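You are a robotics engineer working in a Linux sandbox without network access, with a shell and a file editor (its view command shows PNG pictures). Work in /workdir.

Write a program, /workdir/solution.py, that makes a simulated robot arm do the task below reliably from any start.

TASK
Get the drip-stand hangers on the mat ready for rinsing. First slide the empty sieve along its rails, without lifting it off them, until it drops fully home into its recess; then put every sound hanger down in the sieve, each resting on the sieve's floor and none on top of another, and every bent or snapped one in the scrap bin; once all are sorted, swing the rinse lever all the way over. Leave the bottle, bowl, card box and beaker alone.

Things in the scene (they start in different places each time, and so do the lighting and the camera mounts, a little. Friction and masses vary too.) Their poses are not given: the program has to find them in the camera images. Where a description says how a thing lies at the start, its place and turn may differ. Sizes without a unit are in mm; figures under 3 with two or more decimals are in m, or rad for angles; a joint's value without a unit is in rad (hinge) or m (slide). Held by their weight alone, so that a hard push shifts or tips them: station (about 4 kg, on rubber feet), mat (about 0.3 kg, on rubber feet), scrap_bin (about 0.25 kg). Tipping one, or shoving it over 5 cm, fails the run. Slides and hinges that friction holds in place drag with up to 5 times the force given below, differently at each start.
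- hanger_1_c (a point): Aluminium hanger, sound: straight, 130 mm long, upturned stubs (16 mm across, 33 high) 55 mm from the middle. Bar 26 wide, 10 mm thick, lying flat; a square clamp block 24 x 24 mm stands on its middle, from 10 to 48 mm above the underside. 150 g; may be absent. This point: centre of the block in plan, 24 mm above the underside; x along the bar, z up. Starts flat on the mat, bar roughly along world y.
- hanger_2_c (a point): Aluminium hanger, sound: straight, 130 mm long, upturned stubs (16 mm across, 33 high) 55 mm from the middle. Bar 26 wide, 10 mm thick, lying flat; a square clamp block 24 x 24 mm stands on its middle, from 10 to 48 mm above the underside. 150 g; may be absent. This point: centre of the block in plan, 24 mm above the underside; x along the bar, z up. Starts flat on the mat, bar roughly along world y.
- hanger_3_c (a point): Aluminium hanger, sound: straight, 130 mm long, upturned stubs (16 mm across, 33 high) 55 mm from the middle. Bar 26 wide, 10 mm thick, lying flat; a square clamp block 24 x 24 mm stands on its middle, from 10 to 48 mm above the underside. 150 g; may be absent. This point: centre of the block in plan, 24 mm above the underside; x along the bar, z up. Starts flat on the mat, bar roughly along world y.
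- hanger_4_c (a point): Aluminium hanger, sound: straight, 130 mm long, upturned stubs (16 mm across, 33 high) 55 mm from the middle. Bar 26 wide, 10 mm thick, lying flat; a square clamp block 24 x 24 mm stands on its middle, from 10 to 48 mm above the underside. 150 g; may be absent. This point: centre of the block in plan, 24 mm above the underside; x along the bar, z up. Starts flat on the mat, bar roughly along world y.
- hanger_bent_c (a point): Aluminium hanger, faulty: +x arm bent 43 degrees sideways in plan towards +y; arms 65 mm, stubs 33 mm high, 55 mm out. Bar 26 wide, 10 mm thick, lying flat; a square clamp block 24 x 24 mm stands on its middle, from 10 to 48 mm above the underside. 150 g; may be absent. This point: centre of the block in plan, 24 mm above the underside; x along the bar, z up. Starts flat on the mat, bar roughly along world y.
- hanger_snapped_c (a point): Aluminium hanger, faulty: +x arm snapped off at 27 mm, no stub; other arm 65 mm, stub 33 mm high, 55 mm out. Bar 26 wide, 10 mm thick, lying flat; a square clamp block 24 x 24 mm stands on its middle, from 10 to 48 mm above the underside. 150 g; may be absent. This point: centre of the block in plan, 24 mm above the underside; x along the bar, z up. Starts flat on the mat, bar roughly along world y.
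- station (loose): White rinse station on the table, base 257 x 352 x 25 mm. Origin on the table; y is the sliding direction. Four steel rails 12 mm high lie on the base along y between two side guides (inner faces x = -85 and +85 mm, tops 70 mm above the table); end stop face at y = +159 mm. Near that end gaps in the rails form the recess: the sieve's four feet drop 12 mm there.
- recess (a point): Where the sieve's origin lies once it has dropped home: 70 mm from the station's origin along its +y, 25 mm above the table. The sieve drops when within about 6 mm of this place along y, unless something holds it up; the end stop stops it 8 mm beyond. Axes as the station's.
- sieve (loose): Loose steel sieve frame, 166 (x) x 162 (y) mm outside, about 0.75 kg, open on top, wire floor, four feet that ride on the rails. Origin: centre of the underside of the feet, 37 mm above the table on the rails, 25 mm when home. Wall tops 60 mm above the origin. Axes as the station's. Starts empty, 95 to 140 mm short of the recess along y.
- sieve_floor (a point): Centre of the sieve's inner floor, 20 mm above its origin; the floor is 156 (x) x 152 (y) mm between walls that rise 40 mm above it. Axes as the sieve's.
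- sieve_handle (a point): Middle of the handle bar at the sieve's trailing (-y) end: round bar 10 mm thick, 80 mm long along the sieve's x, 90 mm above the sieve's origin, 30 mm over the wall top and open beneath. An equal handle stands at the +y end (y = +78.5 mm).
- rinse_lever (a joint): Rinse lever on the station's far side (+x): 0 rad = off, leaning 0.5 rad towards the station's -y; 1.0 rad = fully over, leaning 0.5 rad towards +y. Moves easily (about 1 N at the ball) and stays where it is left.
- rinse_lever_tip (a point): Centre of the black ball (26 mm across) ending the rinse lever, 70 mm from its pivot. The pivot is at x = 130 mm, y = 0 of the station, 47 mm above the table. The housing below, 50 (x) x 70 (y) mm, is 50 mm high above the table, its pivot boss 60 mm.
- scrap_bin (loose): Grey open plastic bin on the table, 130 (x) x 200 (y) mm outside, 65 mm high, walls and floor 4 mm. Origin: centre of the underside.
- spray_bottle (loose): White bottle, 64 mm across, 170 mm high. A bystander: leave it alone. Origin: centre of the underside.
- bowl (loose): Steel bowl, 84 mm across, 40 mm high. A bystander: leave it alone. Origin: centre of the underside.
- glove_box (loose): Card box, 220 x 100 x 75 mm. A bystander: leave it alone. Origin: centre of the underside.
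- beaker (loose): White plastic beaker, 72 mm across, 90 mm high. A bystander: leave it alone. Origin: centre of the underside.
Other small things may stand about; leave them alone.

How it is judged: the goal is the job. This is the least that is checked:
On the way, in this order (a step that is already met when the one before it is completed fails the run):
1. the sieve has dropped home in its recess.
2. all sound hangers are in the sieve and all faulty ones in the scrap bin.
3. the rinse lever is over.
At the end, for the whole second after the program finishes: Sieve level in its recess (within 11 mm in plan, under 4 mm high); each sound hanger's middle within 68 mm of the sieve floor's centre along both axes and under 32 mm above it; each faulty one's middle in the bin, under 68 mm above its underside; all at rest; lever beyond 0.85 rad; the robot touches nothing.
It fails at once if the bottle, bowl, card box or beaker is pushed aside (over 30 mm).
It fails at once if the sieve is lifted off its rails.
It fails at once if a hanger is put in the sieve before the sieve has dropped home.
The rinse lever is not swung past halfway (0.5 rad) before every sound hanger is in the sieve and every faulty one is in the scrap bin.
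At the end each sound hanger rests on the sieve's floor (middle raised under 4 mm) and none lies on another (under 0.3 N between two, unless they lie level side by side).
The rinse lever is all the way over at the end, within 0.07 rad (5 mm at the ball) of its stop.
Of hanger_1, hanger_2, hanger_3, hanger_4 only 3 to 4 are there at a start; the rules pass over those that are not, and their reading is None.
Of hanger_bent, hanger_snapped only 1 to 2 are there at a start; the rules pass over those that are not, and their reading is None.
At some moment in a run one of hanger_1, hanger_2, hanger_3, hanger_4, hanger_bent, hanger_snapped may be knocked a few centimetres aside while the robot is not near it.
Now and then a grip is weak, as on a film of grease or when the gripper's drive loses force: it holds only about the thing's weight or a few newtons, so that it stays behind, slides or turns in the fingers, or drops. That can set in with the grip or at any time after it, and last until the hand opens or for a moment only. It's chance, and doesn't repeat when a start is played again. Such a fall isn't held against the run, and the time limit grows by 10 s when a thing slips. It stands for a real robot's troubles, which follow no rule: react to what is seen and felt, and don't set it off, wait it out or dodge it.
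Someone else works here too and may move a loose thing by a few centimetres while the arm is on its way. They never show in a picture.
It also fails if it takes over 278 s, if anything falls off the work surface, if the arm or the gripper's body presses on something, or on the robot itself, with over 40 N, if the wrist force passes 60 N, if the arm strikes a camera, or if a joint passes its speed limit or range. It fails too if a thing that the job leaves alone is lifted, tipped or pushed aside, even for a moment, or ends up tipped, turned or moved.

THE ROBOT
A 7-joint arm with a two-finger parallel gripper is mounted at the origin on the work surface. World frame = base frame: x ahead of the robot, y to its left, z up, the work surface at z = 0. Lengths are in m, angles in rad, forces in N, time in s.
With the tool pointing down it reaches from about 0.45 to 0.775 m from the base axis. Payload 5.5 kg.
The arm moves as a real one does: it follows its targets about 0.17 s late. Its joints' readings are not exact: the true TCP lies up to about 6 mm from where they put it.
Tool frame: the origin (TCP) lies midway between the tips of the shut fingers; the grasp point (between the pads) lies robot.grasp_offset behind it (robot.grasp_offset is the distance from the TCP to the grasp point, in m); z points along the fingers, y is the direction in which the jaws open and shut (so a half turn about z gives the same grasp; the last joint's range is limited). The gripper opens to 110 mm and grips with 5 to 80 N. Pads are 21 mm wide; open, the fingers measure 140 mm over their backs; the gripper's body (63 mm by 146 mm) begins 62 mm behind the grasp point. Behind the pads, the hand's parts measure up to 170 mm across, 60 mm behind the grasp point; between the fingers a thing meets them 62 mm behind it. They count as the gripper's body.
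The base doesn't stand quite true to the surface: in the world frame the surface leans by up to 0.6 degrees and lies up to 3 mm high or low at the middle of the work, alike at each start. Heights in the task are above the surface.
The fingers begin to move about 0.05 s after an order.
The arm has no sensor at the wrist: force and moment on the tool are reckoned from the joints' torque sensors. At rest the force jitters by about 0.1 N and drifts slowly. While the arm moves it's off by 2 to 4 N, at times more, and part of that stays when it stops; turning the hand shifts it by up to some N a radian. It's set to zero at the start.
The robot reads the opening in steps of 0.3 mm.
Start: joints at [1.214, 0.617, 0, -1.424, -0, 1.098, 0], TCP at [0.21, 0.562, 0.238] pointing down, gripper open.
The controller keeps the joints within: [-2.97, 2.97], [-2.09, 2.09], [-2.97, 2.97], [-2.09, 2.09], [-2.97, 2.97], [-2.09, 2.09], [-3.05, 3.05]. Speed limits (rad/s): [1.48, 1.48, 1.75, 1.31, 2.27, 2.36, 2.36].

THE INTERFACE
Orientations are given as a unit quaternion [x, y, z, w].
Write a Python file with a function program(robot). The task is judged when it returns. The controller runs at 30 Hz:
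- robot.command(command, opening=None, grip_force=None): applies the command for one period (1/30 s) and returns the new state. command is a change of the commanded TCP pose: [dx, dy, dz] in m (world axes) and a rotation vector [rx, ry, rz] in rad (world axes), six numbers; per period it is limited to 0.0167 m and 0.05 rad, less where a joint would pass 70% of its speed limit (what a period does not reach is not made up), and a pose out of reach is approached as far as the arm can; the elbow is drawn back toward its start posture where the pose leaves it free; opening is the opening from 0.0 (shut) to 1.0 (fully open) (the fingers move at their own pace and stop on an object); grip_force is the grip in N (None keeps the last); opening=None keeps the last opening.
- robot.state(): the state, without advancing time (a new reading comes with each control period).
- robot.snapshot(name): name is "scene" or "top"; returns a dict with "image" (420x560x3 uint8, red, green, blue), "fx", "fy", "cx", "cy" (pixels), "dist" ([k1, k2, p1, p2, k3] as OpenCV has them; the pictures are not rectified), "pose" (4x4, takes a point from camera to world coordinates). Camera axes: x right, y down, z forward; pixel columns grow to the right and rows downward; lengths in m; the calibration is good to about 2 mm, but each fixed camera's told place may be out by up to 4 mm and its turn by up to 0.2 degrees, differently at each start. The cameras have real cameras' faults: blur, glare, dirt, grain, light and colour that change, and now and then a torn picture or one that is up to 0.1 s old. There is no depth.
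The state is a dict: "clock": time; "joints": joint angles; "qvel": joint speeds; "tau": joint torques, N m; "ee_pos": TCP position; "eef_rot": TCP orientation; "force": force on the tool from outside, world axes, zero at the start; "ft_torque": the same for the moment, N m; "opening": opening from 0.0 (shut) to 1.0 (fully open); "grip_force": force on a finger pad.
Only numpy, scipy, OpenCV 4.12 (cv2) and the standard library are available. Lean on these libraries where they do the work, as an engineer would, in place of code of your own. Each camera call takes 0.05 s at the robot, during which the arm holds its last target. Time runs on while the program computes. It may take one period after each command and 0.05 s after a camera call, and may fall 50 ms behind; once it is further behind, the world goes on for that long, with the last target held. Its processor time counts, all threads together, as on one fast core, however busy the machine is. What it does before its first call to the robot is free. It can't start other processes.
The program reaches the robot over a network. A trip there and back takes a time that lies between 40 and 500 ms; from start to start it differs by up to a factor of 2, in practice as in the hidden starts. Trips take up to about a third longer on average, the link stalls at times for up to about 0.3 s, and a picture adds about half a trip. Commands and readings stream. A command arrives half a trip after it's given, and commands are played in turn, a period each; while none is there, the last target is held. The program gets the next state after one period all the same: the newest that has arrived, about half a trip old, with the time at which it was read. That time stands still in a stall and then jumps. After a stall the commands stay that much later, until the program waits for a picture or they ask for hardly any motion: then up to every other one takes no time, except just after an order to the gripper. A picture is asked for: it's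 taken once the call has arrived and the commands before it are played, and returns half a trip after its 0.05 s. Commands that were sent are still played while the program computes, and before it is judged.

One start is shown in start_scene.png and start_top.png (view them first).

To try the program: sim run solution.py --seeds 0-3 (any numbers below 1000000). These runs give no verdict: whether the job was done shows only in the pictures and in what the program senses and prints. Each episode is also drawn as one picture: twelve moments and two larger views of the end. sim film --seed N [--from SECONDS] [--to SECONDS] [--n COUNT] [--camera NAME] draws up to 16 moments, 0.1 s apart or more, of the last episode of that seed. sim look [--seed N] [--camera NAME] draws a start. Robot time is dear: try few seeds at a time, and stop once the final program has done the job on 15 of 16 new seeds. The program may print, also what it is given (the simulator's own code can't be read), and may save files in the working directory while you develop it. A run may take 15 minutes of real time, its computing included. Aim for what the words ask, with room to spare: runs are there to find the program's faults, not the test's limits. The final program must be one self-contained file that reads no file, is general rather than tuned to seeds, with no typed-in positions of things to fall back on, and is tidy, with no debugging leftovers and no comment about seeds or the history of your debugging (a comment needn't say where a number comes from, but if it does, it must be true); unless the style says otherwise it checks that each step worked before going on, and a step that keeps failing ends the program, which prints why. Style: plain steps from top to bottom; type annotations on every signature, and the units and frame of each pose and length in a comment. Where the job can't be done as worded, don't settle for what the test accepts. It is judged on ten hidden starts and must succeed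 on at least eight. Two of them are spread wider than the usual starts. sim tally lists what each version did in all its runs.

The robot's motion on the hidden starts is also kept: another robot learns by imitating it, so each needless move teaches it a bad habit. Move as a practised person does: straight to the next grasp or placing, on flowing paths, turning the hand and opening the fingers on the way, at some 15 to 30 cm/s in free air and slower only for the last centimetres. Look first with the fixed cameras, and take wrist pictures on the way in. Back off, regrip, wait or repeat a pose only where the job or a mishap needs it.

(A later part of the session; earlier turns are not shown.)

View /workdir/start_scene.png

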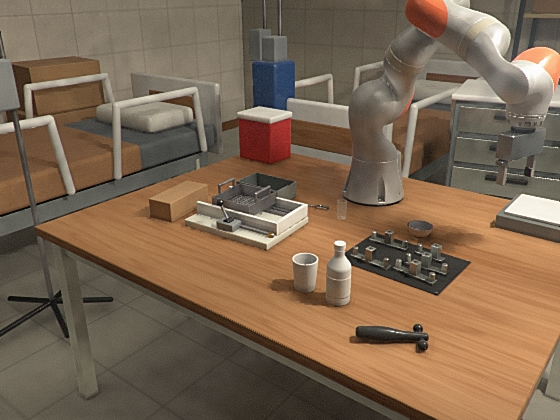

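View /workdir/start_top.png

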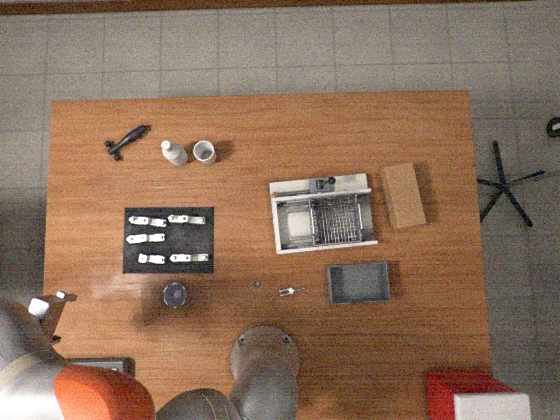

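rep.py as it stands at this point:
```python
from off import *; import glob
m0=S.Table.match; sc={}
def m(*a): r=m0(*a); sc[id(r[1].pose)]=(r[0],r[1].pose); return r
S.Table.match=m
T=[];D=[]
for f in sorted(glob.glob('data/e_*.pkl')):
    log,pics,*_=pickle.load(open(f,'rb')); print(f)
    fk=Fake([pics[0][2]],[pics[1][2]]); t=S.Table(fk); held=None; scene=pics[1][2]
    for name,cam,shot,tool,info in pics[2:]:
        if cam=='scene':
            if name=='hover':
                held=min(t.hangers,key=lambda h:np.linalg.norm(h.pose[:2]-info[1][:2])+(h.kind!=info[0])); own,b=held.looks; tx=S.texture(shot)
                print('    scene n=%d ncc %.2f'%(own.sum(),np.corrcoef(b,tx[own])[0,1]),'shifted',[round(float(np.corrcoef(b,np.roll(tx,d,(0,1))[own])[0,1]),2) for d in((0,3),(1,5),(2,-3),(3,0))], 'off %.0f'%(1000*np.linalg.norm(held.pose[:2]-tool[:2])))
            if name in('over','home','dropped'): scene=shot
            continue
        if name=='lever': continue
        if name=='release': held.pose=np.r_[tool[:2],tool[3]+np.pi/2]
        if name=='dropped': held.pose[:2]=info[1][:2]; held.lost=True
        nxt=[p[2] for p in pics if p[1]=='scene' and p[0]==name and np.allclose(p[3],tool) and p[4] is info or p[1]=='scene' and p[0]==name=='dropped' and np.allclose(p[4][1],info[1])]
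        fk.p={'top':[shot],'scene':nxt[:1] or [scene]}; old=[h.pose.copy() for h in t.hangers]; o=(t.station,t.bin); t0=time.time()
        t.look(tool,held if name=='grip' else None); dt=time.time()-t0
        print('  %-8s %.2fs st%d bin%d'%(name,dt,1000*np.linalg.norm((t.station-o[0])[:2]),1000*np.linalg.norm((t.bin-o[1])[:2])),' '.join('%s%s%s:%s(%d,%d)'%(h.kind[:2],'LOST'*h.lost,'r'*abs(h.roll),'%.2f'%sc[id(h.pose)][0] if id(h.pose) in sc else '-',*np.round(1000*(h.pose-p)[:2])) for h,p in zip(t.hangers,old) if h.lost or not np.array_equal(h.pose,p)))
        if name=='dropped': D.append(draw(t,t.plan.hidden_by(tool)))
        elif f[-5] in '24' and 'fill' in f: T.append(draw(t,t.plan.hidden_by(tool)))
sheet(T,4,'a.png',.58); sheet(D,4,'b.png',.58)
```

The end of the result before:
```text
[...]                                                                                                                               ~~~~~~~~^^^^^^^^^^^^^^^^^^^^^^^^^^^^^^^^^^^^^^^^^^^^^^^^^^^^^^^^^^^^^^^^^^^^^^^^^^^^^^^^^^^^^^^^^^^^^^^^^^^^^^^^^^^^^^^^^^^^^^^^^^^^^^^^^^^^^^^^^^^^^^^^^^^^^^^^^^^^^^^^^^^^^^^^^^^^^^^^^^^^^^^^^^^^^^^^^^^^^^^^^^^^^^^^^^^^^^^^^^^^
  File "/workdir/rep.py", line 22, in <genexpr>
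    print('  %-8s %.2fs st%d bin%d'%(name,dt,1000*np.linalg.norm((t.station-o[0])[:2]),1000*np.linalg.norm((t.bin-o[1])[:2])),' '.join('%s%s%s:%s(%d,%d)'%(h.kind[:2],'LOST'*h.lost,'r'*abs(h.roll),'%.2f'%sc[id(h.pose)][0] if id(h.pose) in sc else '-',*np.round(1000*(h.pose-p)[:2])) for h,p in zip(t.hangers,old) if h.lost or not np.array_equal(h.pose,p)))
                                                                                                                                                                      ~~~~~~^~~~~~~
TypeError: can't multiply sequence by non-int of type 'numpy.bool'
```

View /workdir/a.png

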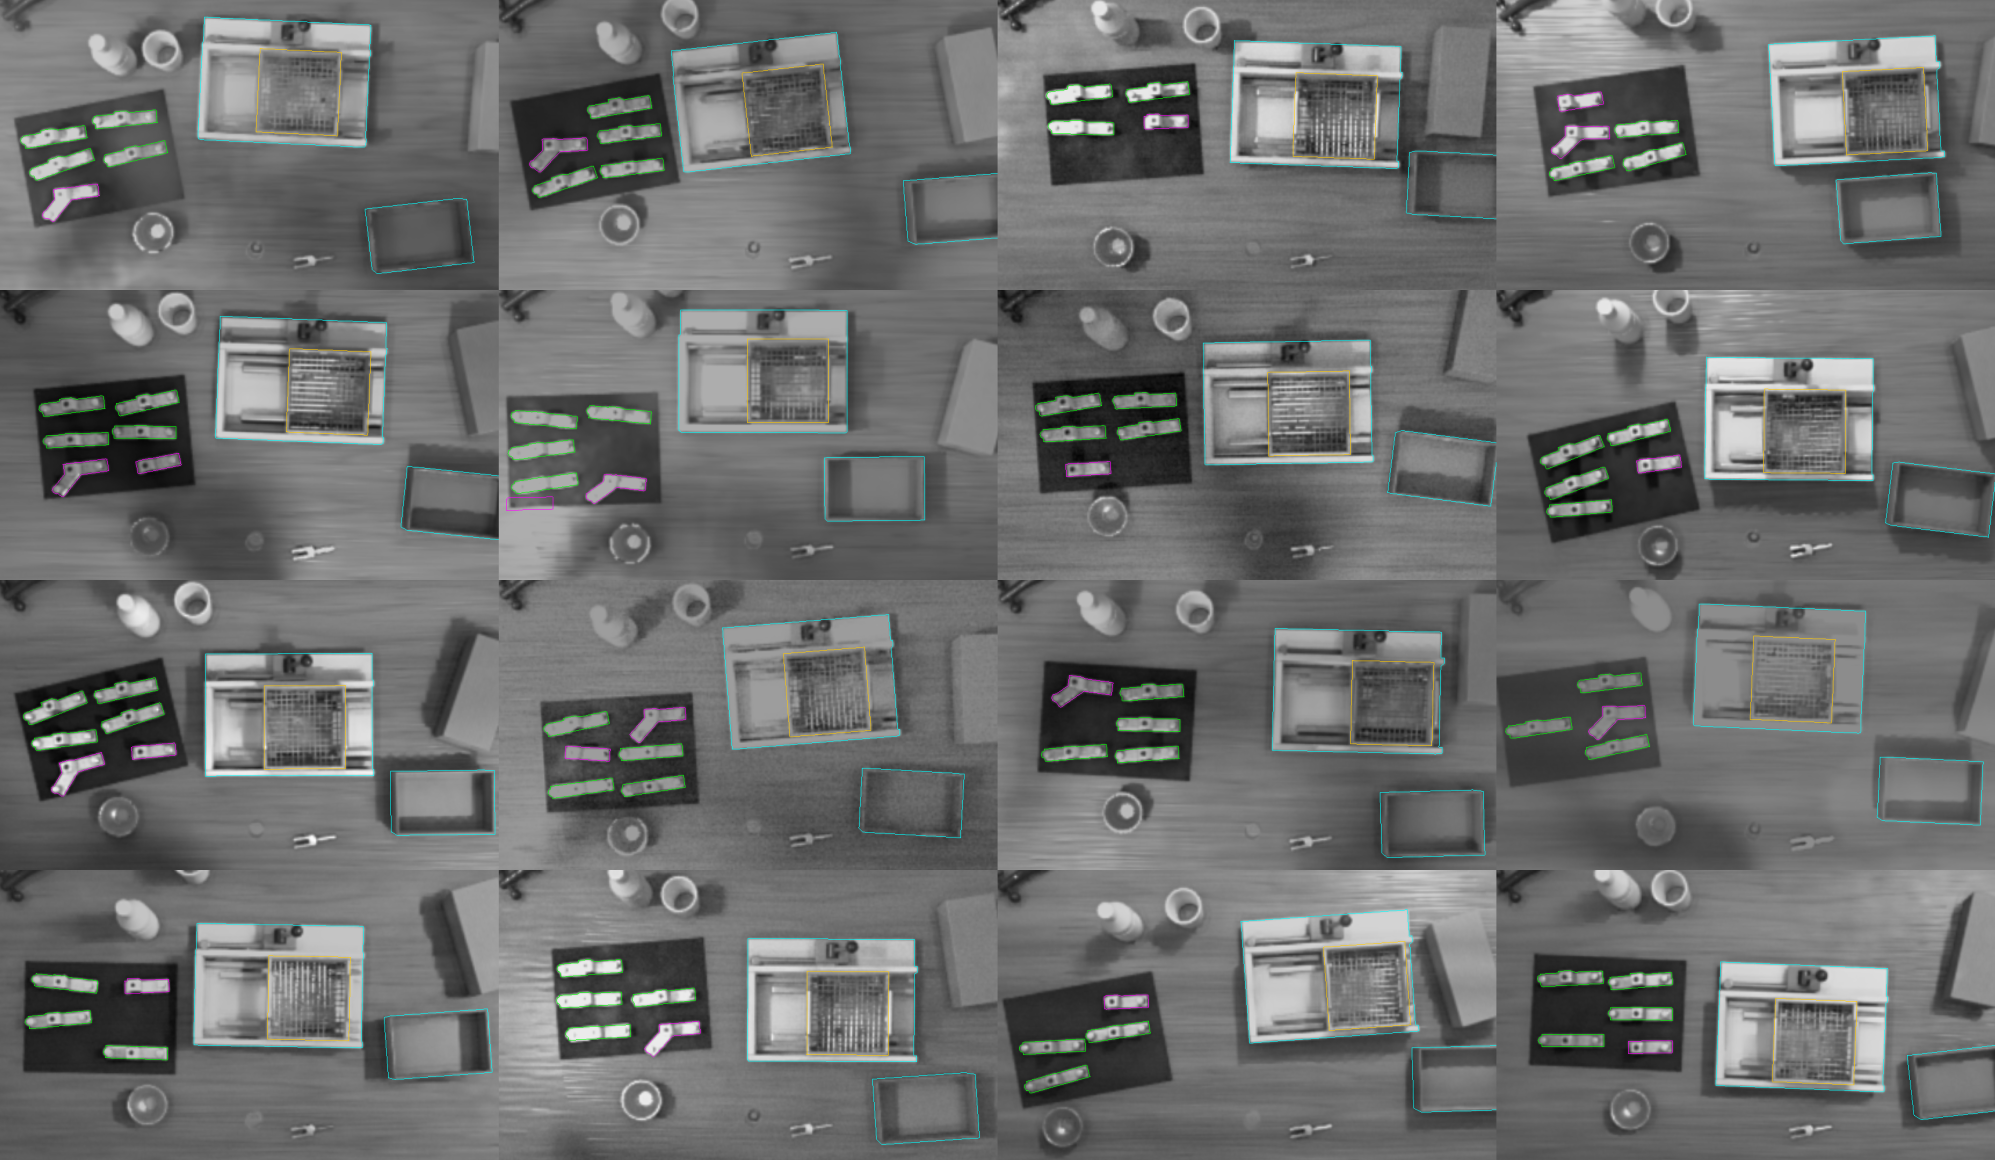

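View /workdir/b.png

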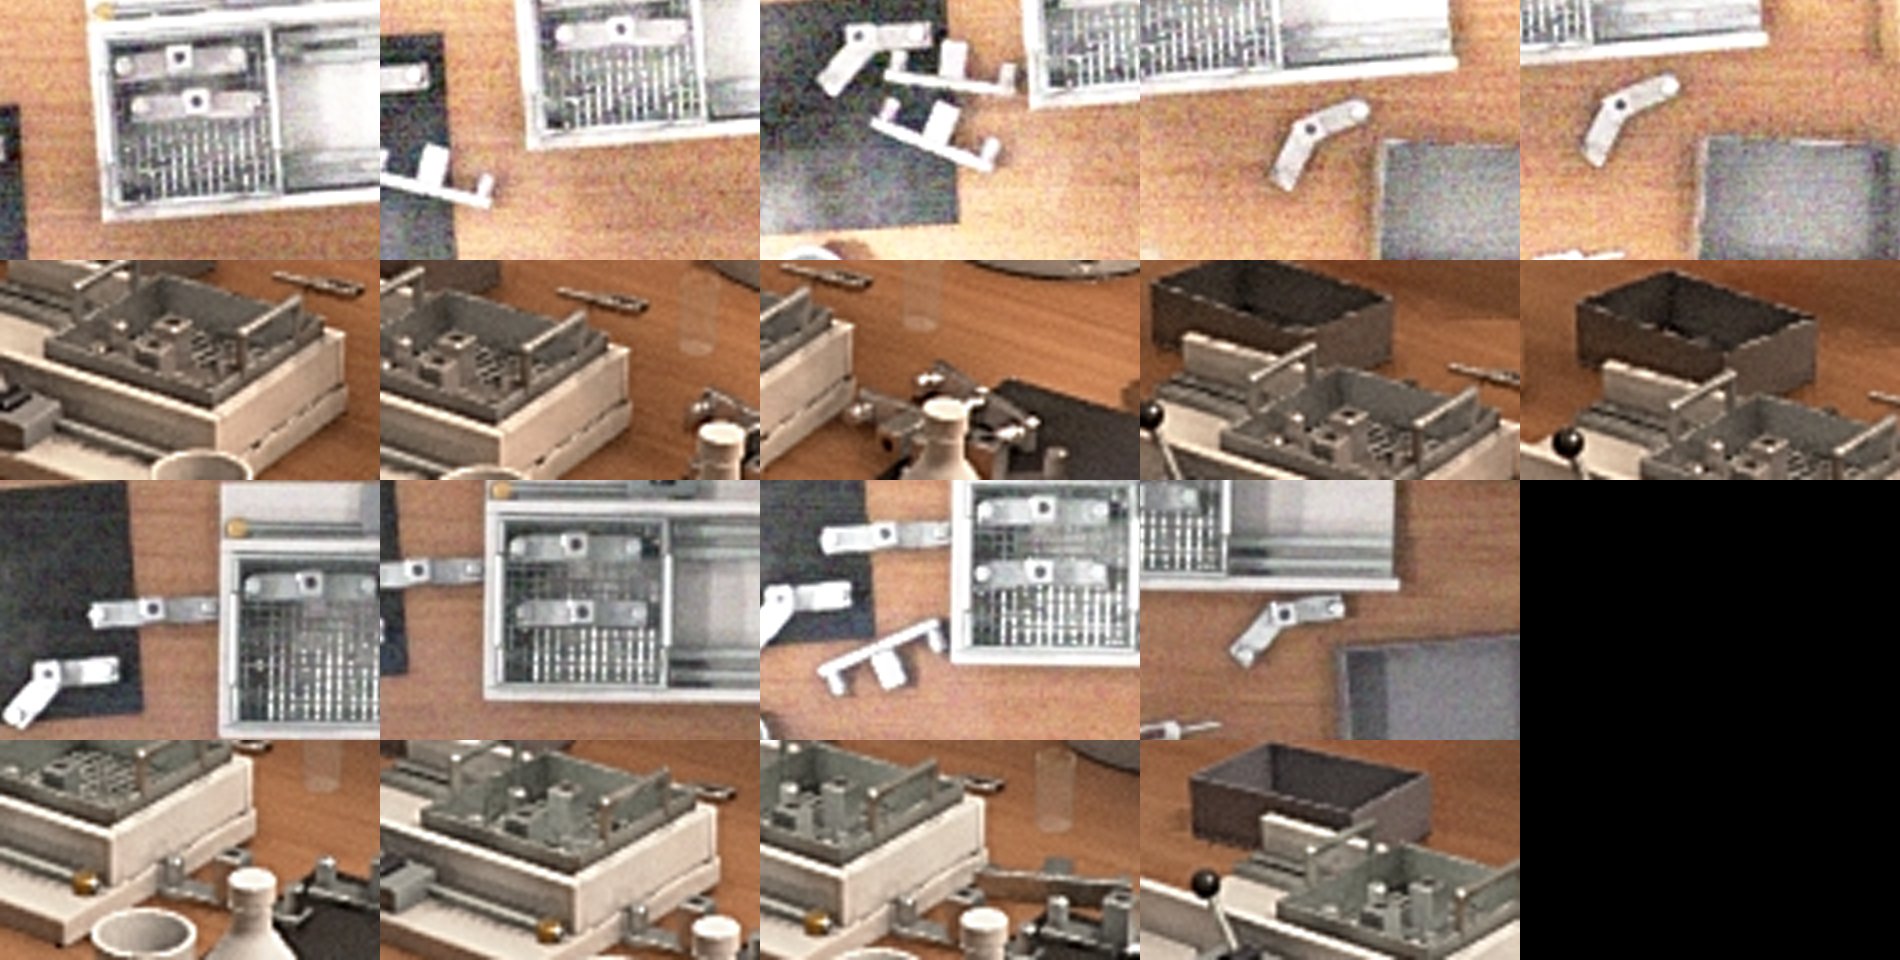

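```bash
cd /workdir; sed -i "s/'LOST'\*h.lost/'LOST'*int(h.lost)/" rep.py; python3 rep.py
```

```text
data/e_drop_0.pkl
  home     0.50s st0 bin0 so:0.99(0,0) so:1.02(0,0) so:1.00(0,0) be:1.00(0,0) so:0.96(0,0) sn:0.98(0,0)
    scene n=732 ncc 0.98 shifted [0.63, 0.51, -0.14, -0.2] off 0
  grip     0.28s st0 bin0 
  release  0.17s st0 bin0 so:0.99(0,0) so:1.01(0,0) be:1.01(0,0) so:0.98(0,0) sn:0.97(0,0)
    scene n=828 ncc 0.99 shifted [0.57, 0.46, -0.01, -0.02] off 1
  grip     0.10s st0 bin0 so:0.94(1,6)
  dropped  0.32s st0 bin0 so:0.97(0,0) so:0.92(0,0) so:1.02(0,0) be:0.95(0,0) so:0.99(-1,-40) sn:0.92(0,0)
    scene n=533 ncc 0.98 shifted [0.47, 0.26, 0.01, -0.11] off 0
  grip     0.27s st0 bin0 so:0.94(0,0)
  dropped  0.32s st0 bin0 so:1.05(0,0) so:0.97(0,0) sor:0.73(-63,-79) be:1.03(0,0) so:1.01(0,0) sn:0.97(0,0)
    scene n=780 ncc 0.97 shifted [0.61, 0.49, -0.05, -0.15] off 0
  grip     0.09s st0 bin0 so:0.95(0,0)
  dropped  0.27s st0 bin0 so:0.86(39,-51) so:0.94(1,0) sor:0.72(0,0) be:0.97(0,0) so:0.95(0,0) sn:0.92(0,0)
    scene n=499 ncc 0.97 shifted [0.59, 0.4, -0.12, -0.29] off 1
  grip     0.21s st0 bin0 so:0.88(0,0) so:0.98(0,0)
  dropped  0.33s st0 bin0 so:0.87(0,0) so:0.95(0,0) sor:0.73(0,0) be:0.96(0,0) so:0.96(0,0) sn:1.11(-25,-16)
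    scene n=713 ncc 0.99 shifted [0.69, 0.43, 0.05, -0.16] off 1
  grip     0.24s st0 bin0 so:0.87(0,0) so:0.96(0,0)
  dropped  0.35s st0 bin0 so:0.87(0,0) so:0.98(0,0) sor:0.73(0,0) be:0.76(-4,-93) so:0.95(0,0) sn:1.12(0,0)
data/e_drop_1.pkl
  home     0.17s st0 bin0 so:1.07(0,0) so:1.03(0,0) so:1.03(0,0) so:1.06(0,0) be:1.01(0,0) sn:1.01(0,0)
    scene n=764 ncc 0.99 shifted [0.67, 0.47, 0.08, -0.05] off 1
  grip     0.07s st0 bin0 
  release  0.23s st0 bin0 so:1.08(0,0) so:1.00(0,0) so:1.05(0,0) be:1.06(9,85) sn:1.00(0,0)
    scene n=822 ncc 0.99 shifted [0.63, 0.48, 0.16, 0.18] off 1
  grip     0.08s st0 bin0 so:0.93(2,3)
  dropped  0.27s st0 bin0 so:1.04(1,0) so:1.03(0,0) so:0.91(0,0) soLOST:1.05(0,0) be:1.08(0,1) sn:1.00(0,0)
    scene n=714 ncc 0.99 shifted [0.65, 0.46, 0.06, 0.06] off 1
  grip     0.07s st0 bin0 so:0.90(0,0) soLOST:1.05(0,0)
  dropped  0.34s st0 bin0 so:0.38(9,-86) so:1.03(0,0) so:0.92(0,-3) so:0.30(-33,72) be:1.07(0,0) sn:0.94(0,-1)
    scene n=779 ncc 0.99 shifted [0.6, 0.45, -0.01, 0.05] off 0
  grip     0.09s st0 bin0 so:0.89(0,0)
  dropped  0.32s st0 bin0 so:0.52(0,0) sor:0.73(-128,64) so:0.89(0,-1) so:0.32(2,0) be:1.08(1,0) sn:0.77(0,0)
    scene n=348 ncc 0.99 shifted [0.54, 0.24, -0.04, -0.17] off 1
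  grip     0.07s st0 bin0 so:0.94(0,0)
  dropped  0.32s st0 bin14 so:0.51(0,0) sor:0.74(0,0) so:0.92(0,0) so:0.31(-11,0) be:1.08(0,0) sn:0.75(-4,144)
    scene n=738 ncc 0.99 shifted [0.63, 0.44, 0.08, 0.03] off 86
  grip     0.08s st0 bin0 so:0.88(0,0)
  dropped  0.29s st0 bin0 so:0.50(0,0) sor:0.74(0,0) so:0.94(0,0) so:0.42(0,0) ber:0.34(69,135) sn:0.76(0,0)
data/e_drop_2.pkl
  home     0.16s st0 bin0 be:0.93(0,0) so:0.53(0,1) so:0.90(0,0) so:0.76(0,1) so:0.79(0,0) sn:0.67(0,0)
    scene n=800 ncc 0.99 shifted [0.54, 0.38, -0.04, -0.02] off 1
  grip     0.06s st0 bin0 
  release  0.15s st0 bin0 be:0.93(0,0) so:0.48(1,0) so:0.79(0,0) so:0.56(0,1) sn:0.54(0,1)
    scene n=471 ncc 0.98 shifted [0.1, 0.0, -0.16, 0.14] off 1
  grip     0.09s st0 bin0 so:0.84(2,7)
  dropped  0.26s st0 bin0 be:0.97(0,0) so:0.87(-1,-1) so:0.79(22,-67) so:0.87(0,-1) so:0.86(0,0) sn:0.89(0,-1)
    scene n=632 ncc 0.98 shifted [0.51, 0.25, -0.03, 0.05] off 1
  grip     0.08s st0 bin0 so:0.87(0,0) so:0.92(0,0)
  dropped  0.28s st0 bin0 be:1.00(0,0) so:0.61(-3,0) so:0.88(0,0) sor:0.64(-36,79) so:0.92(0,0) sn:0.95(-61,49)
    scene n=375 ncc 0.99 shifted [0.49, 0.31, -0.09, -0.28] off 3
  grip     0.08s st0 bin5 so:0.79(0,0) so:0.94(0,0)
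  dropped  0.26s st0 bin4 be:0.96(0,0) sor:0.62(71,-61) so:0.88(0,0) sor:0.65(1,-6) so:0.95(0,0) sn:0.88(1,1)
    scene n=695 ncc 0.94 shifted [0.11, -0.23, 0.1, 0.38] off 1
  grip     0.08s st0 bin0 so:0.69(0,0) so:0.72(0,0)
  dropped  0.25s st0 bin0 be:1.06(1,-39) sor:0.61(0,0) so:0.87(-1,0) sor:0.62(0,0) so:0.93(0,0) sn:0.87(0,0)
    scene n=555 ncc 0.88 shifted [0.4, 0.38, 0.02, 0.09] off 78
  grip     0.08s st0 bin0 so:0.90(0,0) so:0.92(0,0)
  dropped  0.32s st0 bin22 be:1.02(0,0) sor:0.60(0,0) so:0.88(0,0) sor:0.65(0,0) so:0.91(0,0) sn:0.31(98,82)
data/e_drop_3.pkl
  home     0.13s st0 bin0 so:1.01(0,1) be:1.01(0,0) so:0.90(0,0) so:0.77(0,0) so:0.77(0,0)
    scene n=838 ncc 0.91 shifted [0.51, 0.39, -0.16, -0.0] off 0
  grip     0.07s st0 bin32 
  release  0.12s st0 bin0 so:1.03(0,0) so:0.85(0,0) so:0.84(0,0)
    scene n=714 ncc 0.96 shifted [0.28, 0.18, -0.25, -0.01] off 0
  grip     0.10s st0 bin0 so:0.73(2,8)
  dropped  0.18s st0 bin0 so:1.00(0,-22) be:1.00(0,0) so:0.71(0,0) so:0.74(0,0) so:0.73(0,0)
    scene n=799 ncc 0.93 shifted [0.52, 0.42, -0.07, -0.03] off 1
  grip     0.06s st0 bin0 so:0.72(0,0)
  dropped  0.18s st0 bin0 so:0.98(0,0) be:1.02(0,0) so:0.74(0,0) so:0.71(-3,-70) so:0.73(0,0)
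    scene n=753 ncc 0.93 shifted [0.48, 0.34, -0.04, 0.04] off 1
  grip     0.09s st0 bin0 so:0.72(0,0) so:0.68(3,8)
  dropped  0.19s st0 bin0 so:1.00(0,0) be:0.92(0,0) so:0.77(0,0) so:0.74(0,0) so:0.47(-41,12)
    scene n=663 ncc 0.96 shifted [0.6, 0.25, -0.13, -0.25] off 0
  grip     0.09s st0 bin0 so:0.75(0,0) so:0.66(0,-1)
  dropped  0.27s st0 bin0 so:1.01(0,0) be:1.11(-4,-12) so:0.72(0,0) so:0.70(0,0) so:0.51(0,0)
data/e_fill_0.pkl
  home     0.10s st0 bin19 so:1.01(0,0) sn:1.01(0,0) so:0.91(0,-1) so:0.82(0,0)
    scene n=757 ncc 0.98 shifted [0.3, -0.06, -0.09, 0.47] off 0
  grip     0.06s st10 bin0 
  release  0.08s st0 bin0 sn:1.00(-1,0) so:0.78(0,1) so:0.64(0,0)
    scene n=875 ncc 0.95 shifted [0.54, 0.38, -0.17, 0.08] off 2
  grip     0.06s st0 bin0 so:0.78(1,5)
  release  0.06s st0 bin0 sn:0.97(0,0) so:0.67(0,0)
    scene n=820 ncc 0.94 shifted [0.5, 0.37, -0.28, -0.06] off 1
  grip     0.07s st0 bin0 so:0.72(1,0) so:0.77(2,5)
  release  0.04s st0 bin0 sn:0.97(0,0)
  end      0.13s st0 bin0 so:0.72(0,0) sn:1.02(0,0) so:0.64(2,5) so:0.77(0,0)
data/e_fill_1.pkl
  home     0.16s st0 bin0 so:1.04(0,1) so:0.94(0,0) so:0.97(0,1) so:0.95(0,0) sn:0.98(0,0)
    scene n=731 ncc 0.98 shifted [0.26, -0.01, -0.01, 0.06] off 1
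  grip     0.06s st9 bin0 
  release  0.12s st0 bin0 so:0.99(0,0) so:1.00(0,-1) sn:0.98(0,0)
    scene n=825 ncc 0.91 shifted [0.56, 0.43, 0.08, 0.04] off 1
  grip     0.08s st0 bin0 so:0.85(2,5)
  release  0.16s st0 bin0 so:1.02(14,38) so:0.93(-2,17) sn:0.97(0,0)
    scene n=723 ncc 0.99 shifted [0.47, 0.29, -0.03, -0.01] off 41
  grip     0.12s st0 bin0 so:0.74(1,0) so:0.82(5,4)
  dropped  0.25s st0 bin0 so:0.93(15,38) so:0.79(0,0) so:0.95(0,1) so:0.90(-1,0) sn:0.99(0,0)
    scene n=789 ncc 0.99 shifted [0.63, 0.51, 0.04, 0.01] off 18
data/e_fill_2.pkl
  home     0.15s st0 bin0 so:1.08(0,0) so:1.00(0,0) so:0.97(0,0) sn:1.03(0,0) so:0.97(0,0)
    scene n=859 ncc 0.98 shifted [0.51, 0.27, 0.02, 0.04] off 1
  grip     0.06s st8 bin0 
  release  0.12s st0 bin0 so:1.06(0,0) so:0.99(0,0) sn:0.95(0,0) so:0.93(0,0)
    scene n=772 ncc 0.98 shifted [0.53, 0.39, -0.03, 0.02] off 0
  grip     0.07s st0 bin0 so:1.04(5,4)
  release  0.10s st0 bin0 so:1.09(0,0) sn:1.03(0,0) so:0.96(0,0)
    scene n=721 ncc 0.98 shifted [0.56, 0.44, -0.2, -0.25] off 1
  grip     0.13s st0 bin0 so:0.97(3,3) so:1.09(0,0)
  release  0.09s st0 bin0 sn:1.04(0,0) so:0.97(0,0)
    scene n=779 ncc 0.98 shifted [0.65, 0.65, -0.07, -0.09] off 0
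  grip     0.15s st0 bin0 so:0.93(2,4) so:0.92(1,-1) so:0.67(9,-6)
  release  0.07s st0 bin0 sn:1.04(0,0)
  end      0.31s st0 bin0 so:0.93(0,0) so:0.92(0,0) so:0.69(1,0) sn:1.03(0,0) so:0.89(4,3)
data/e_fill_3.pkl
  home     0.16s st0 bin0 be:0.75(0,-1) so:0.91(0,0) so:0.93(0,0) so:0.72(0,1) so:0.61(0,0)
    scene n=749 ncc 0.95 shifted [0.56, 0.43, -0.07, -0.17] off 1
  grip     0.06s st9 bin0 
  release  0.10s st0 bin0 so:0.90(0,-1) so:0.72(0,0) so:0.60(0,0)
    scene n=860 ncc 0.96 shifted [0.56, 0.46, -0.09, -0.06] off 1
  grip     0.07s st0 bin3 so:0.86(2,4)
  release  0.08s st0 bin4 so:0.71(0,0) so:0.60(0,0)
    scene n=822 ncc 0.91 shifted [0.57, 0.52, -0.15, -0.1] off 0
  grip     0.08s st0 bin0 so:0.77(3,4) so:0.89(1,0)
  release  0.06s st0 bin0 so:0.61(0,0)
    scene n=766 ncc 0.87 shifted [0.57, 0.47, -0.24, -0.25] off 1
  grip     0.10s st0 bin0 so:0.83(0,0) so:0.92(0,0) so:0.87(2,4)
  release  0.03s st0 bin0 
  end      0.19s st0 bin0 be:1.02(22,-46) so:0.88(0,0) so:1.00(0,0) so:0.97(0,0) so:0.88(2,5)
data/e_fill_4.pkl
  home     0.13s st0 bin0 be:0.98(0,0) so:0.83(0,0) so:0.96(0,0) so:0.96(0,0)
    scene n=800 ncc 0.98 shifted [0.59, 0.47, 0.06, 0.04] off 1
  grip     0.06s st7 bin11 
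  release  0.10s st0 bin10 so:0.84(0,0) so:0.97(0,0)
    scene n=835 ncc 0.97 shifted [0.63, 0.49, -0.1, -0.12] off 1
  grip     0.10s st0 bin0 so:0.74(16,6)
  release  0.08s st0 bin0 be:1.04(0,0) so:0.91(0,0)
    scene n=479 ncc 0.95 shifted [0.51, 0.25, -0.01, -0.2] off 1
  grip     0.14s st0 bin0 so:0.85(4,2) so:0.80(0,0)
  release  0.23s st0 bin0 be:0.82(0,0)
  end      0.24s st0 bin0 be:1.01(0,0) so:0.86(2,2) so:0.87(0,0) so:0.76(0,0)
```

View /workdir/a.png

View /workdir/b.png

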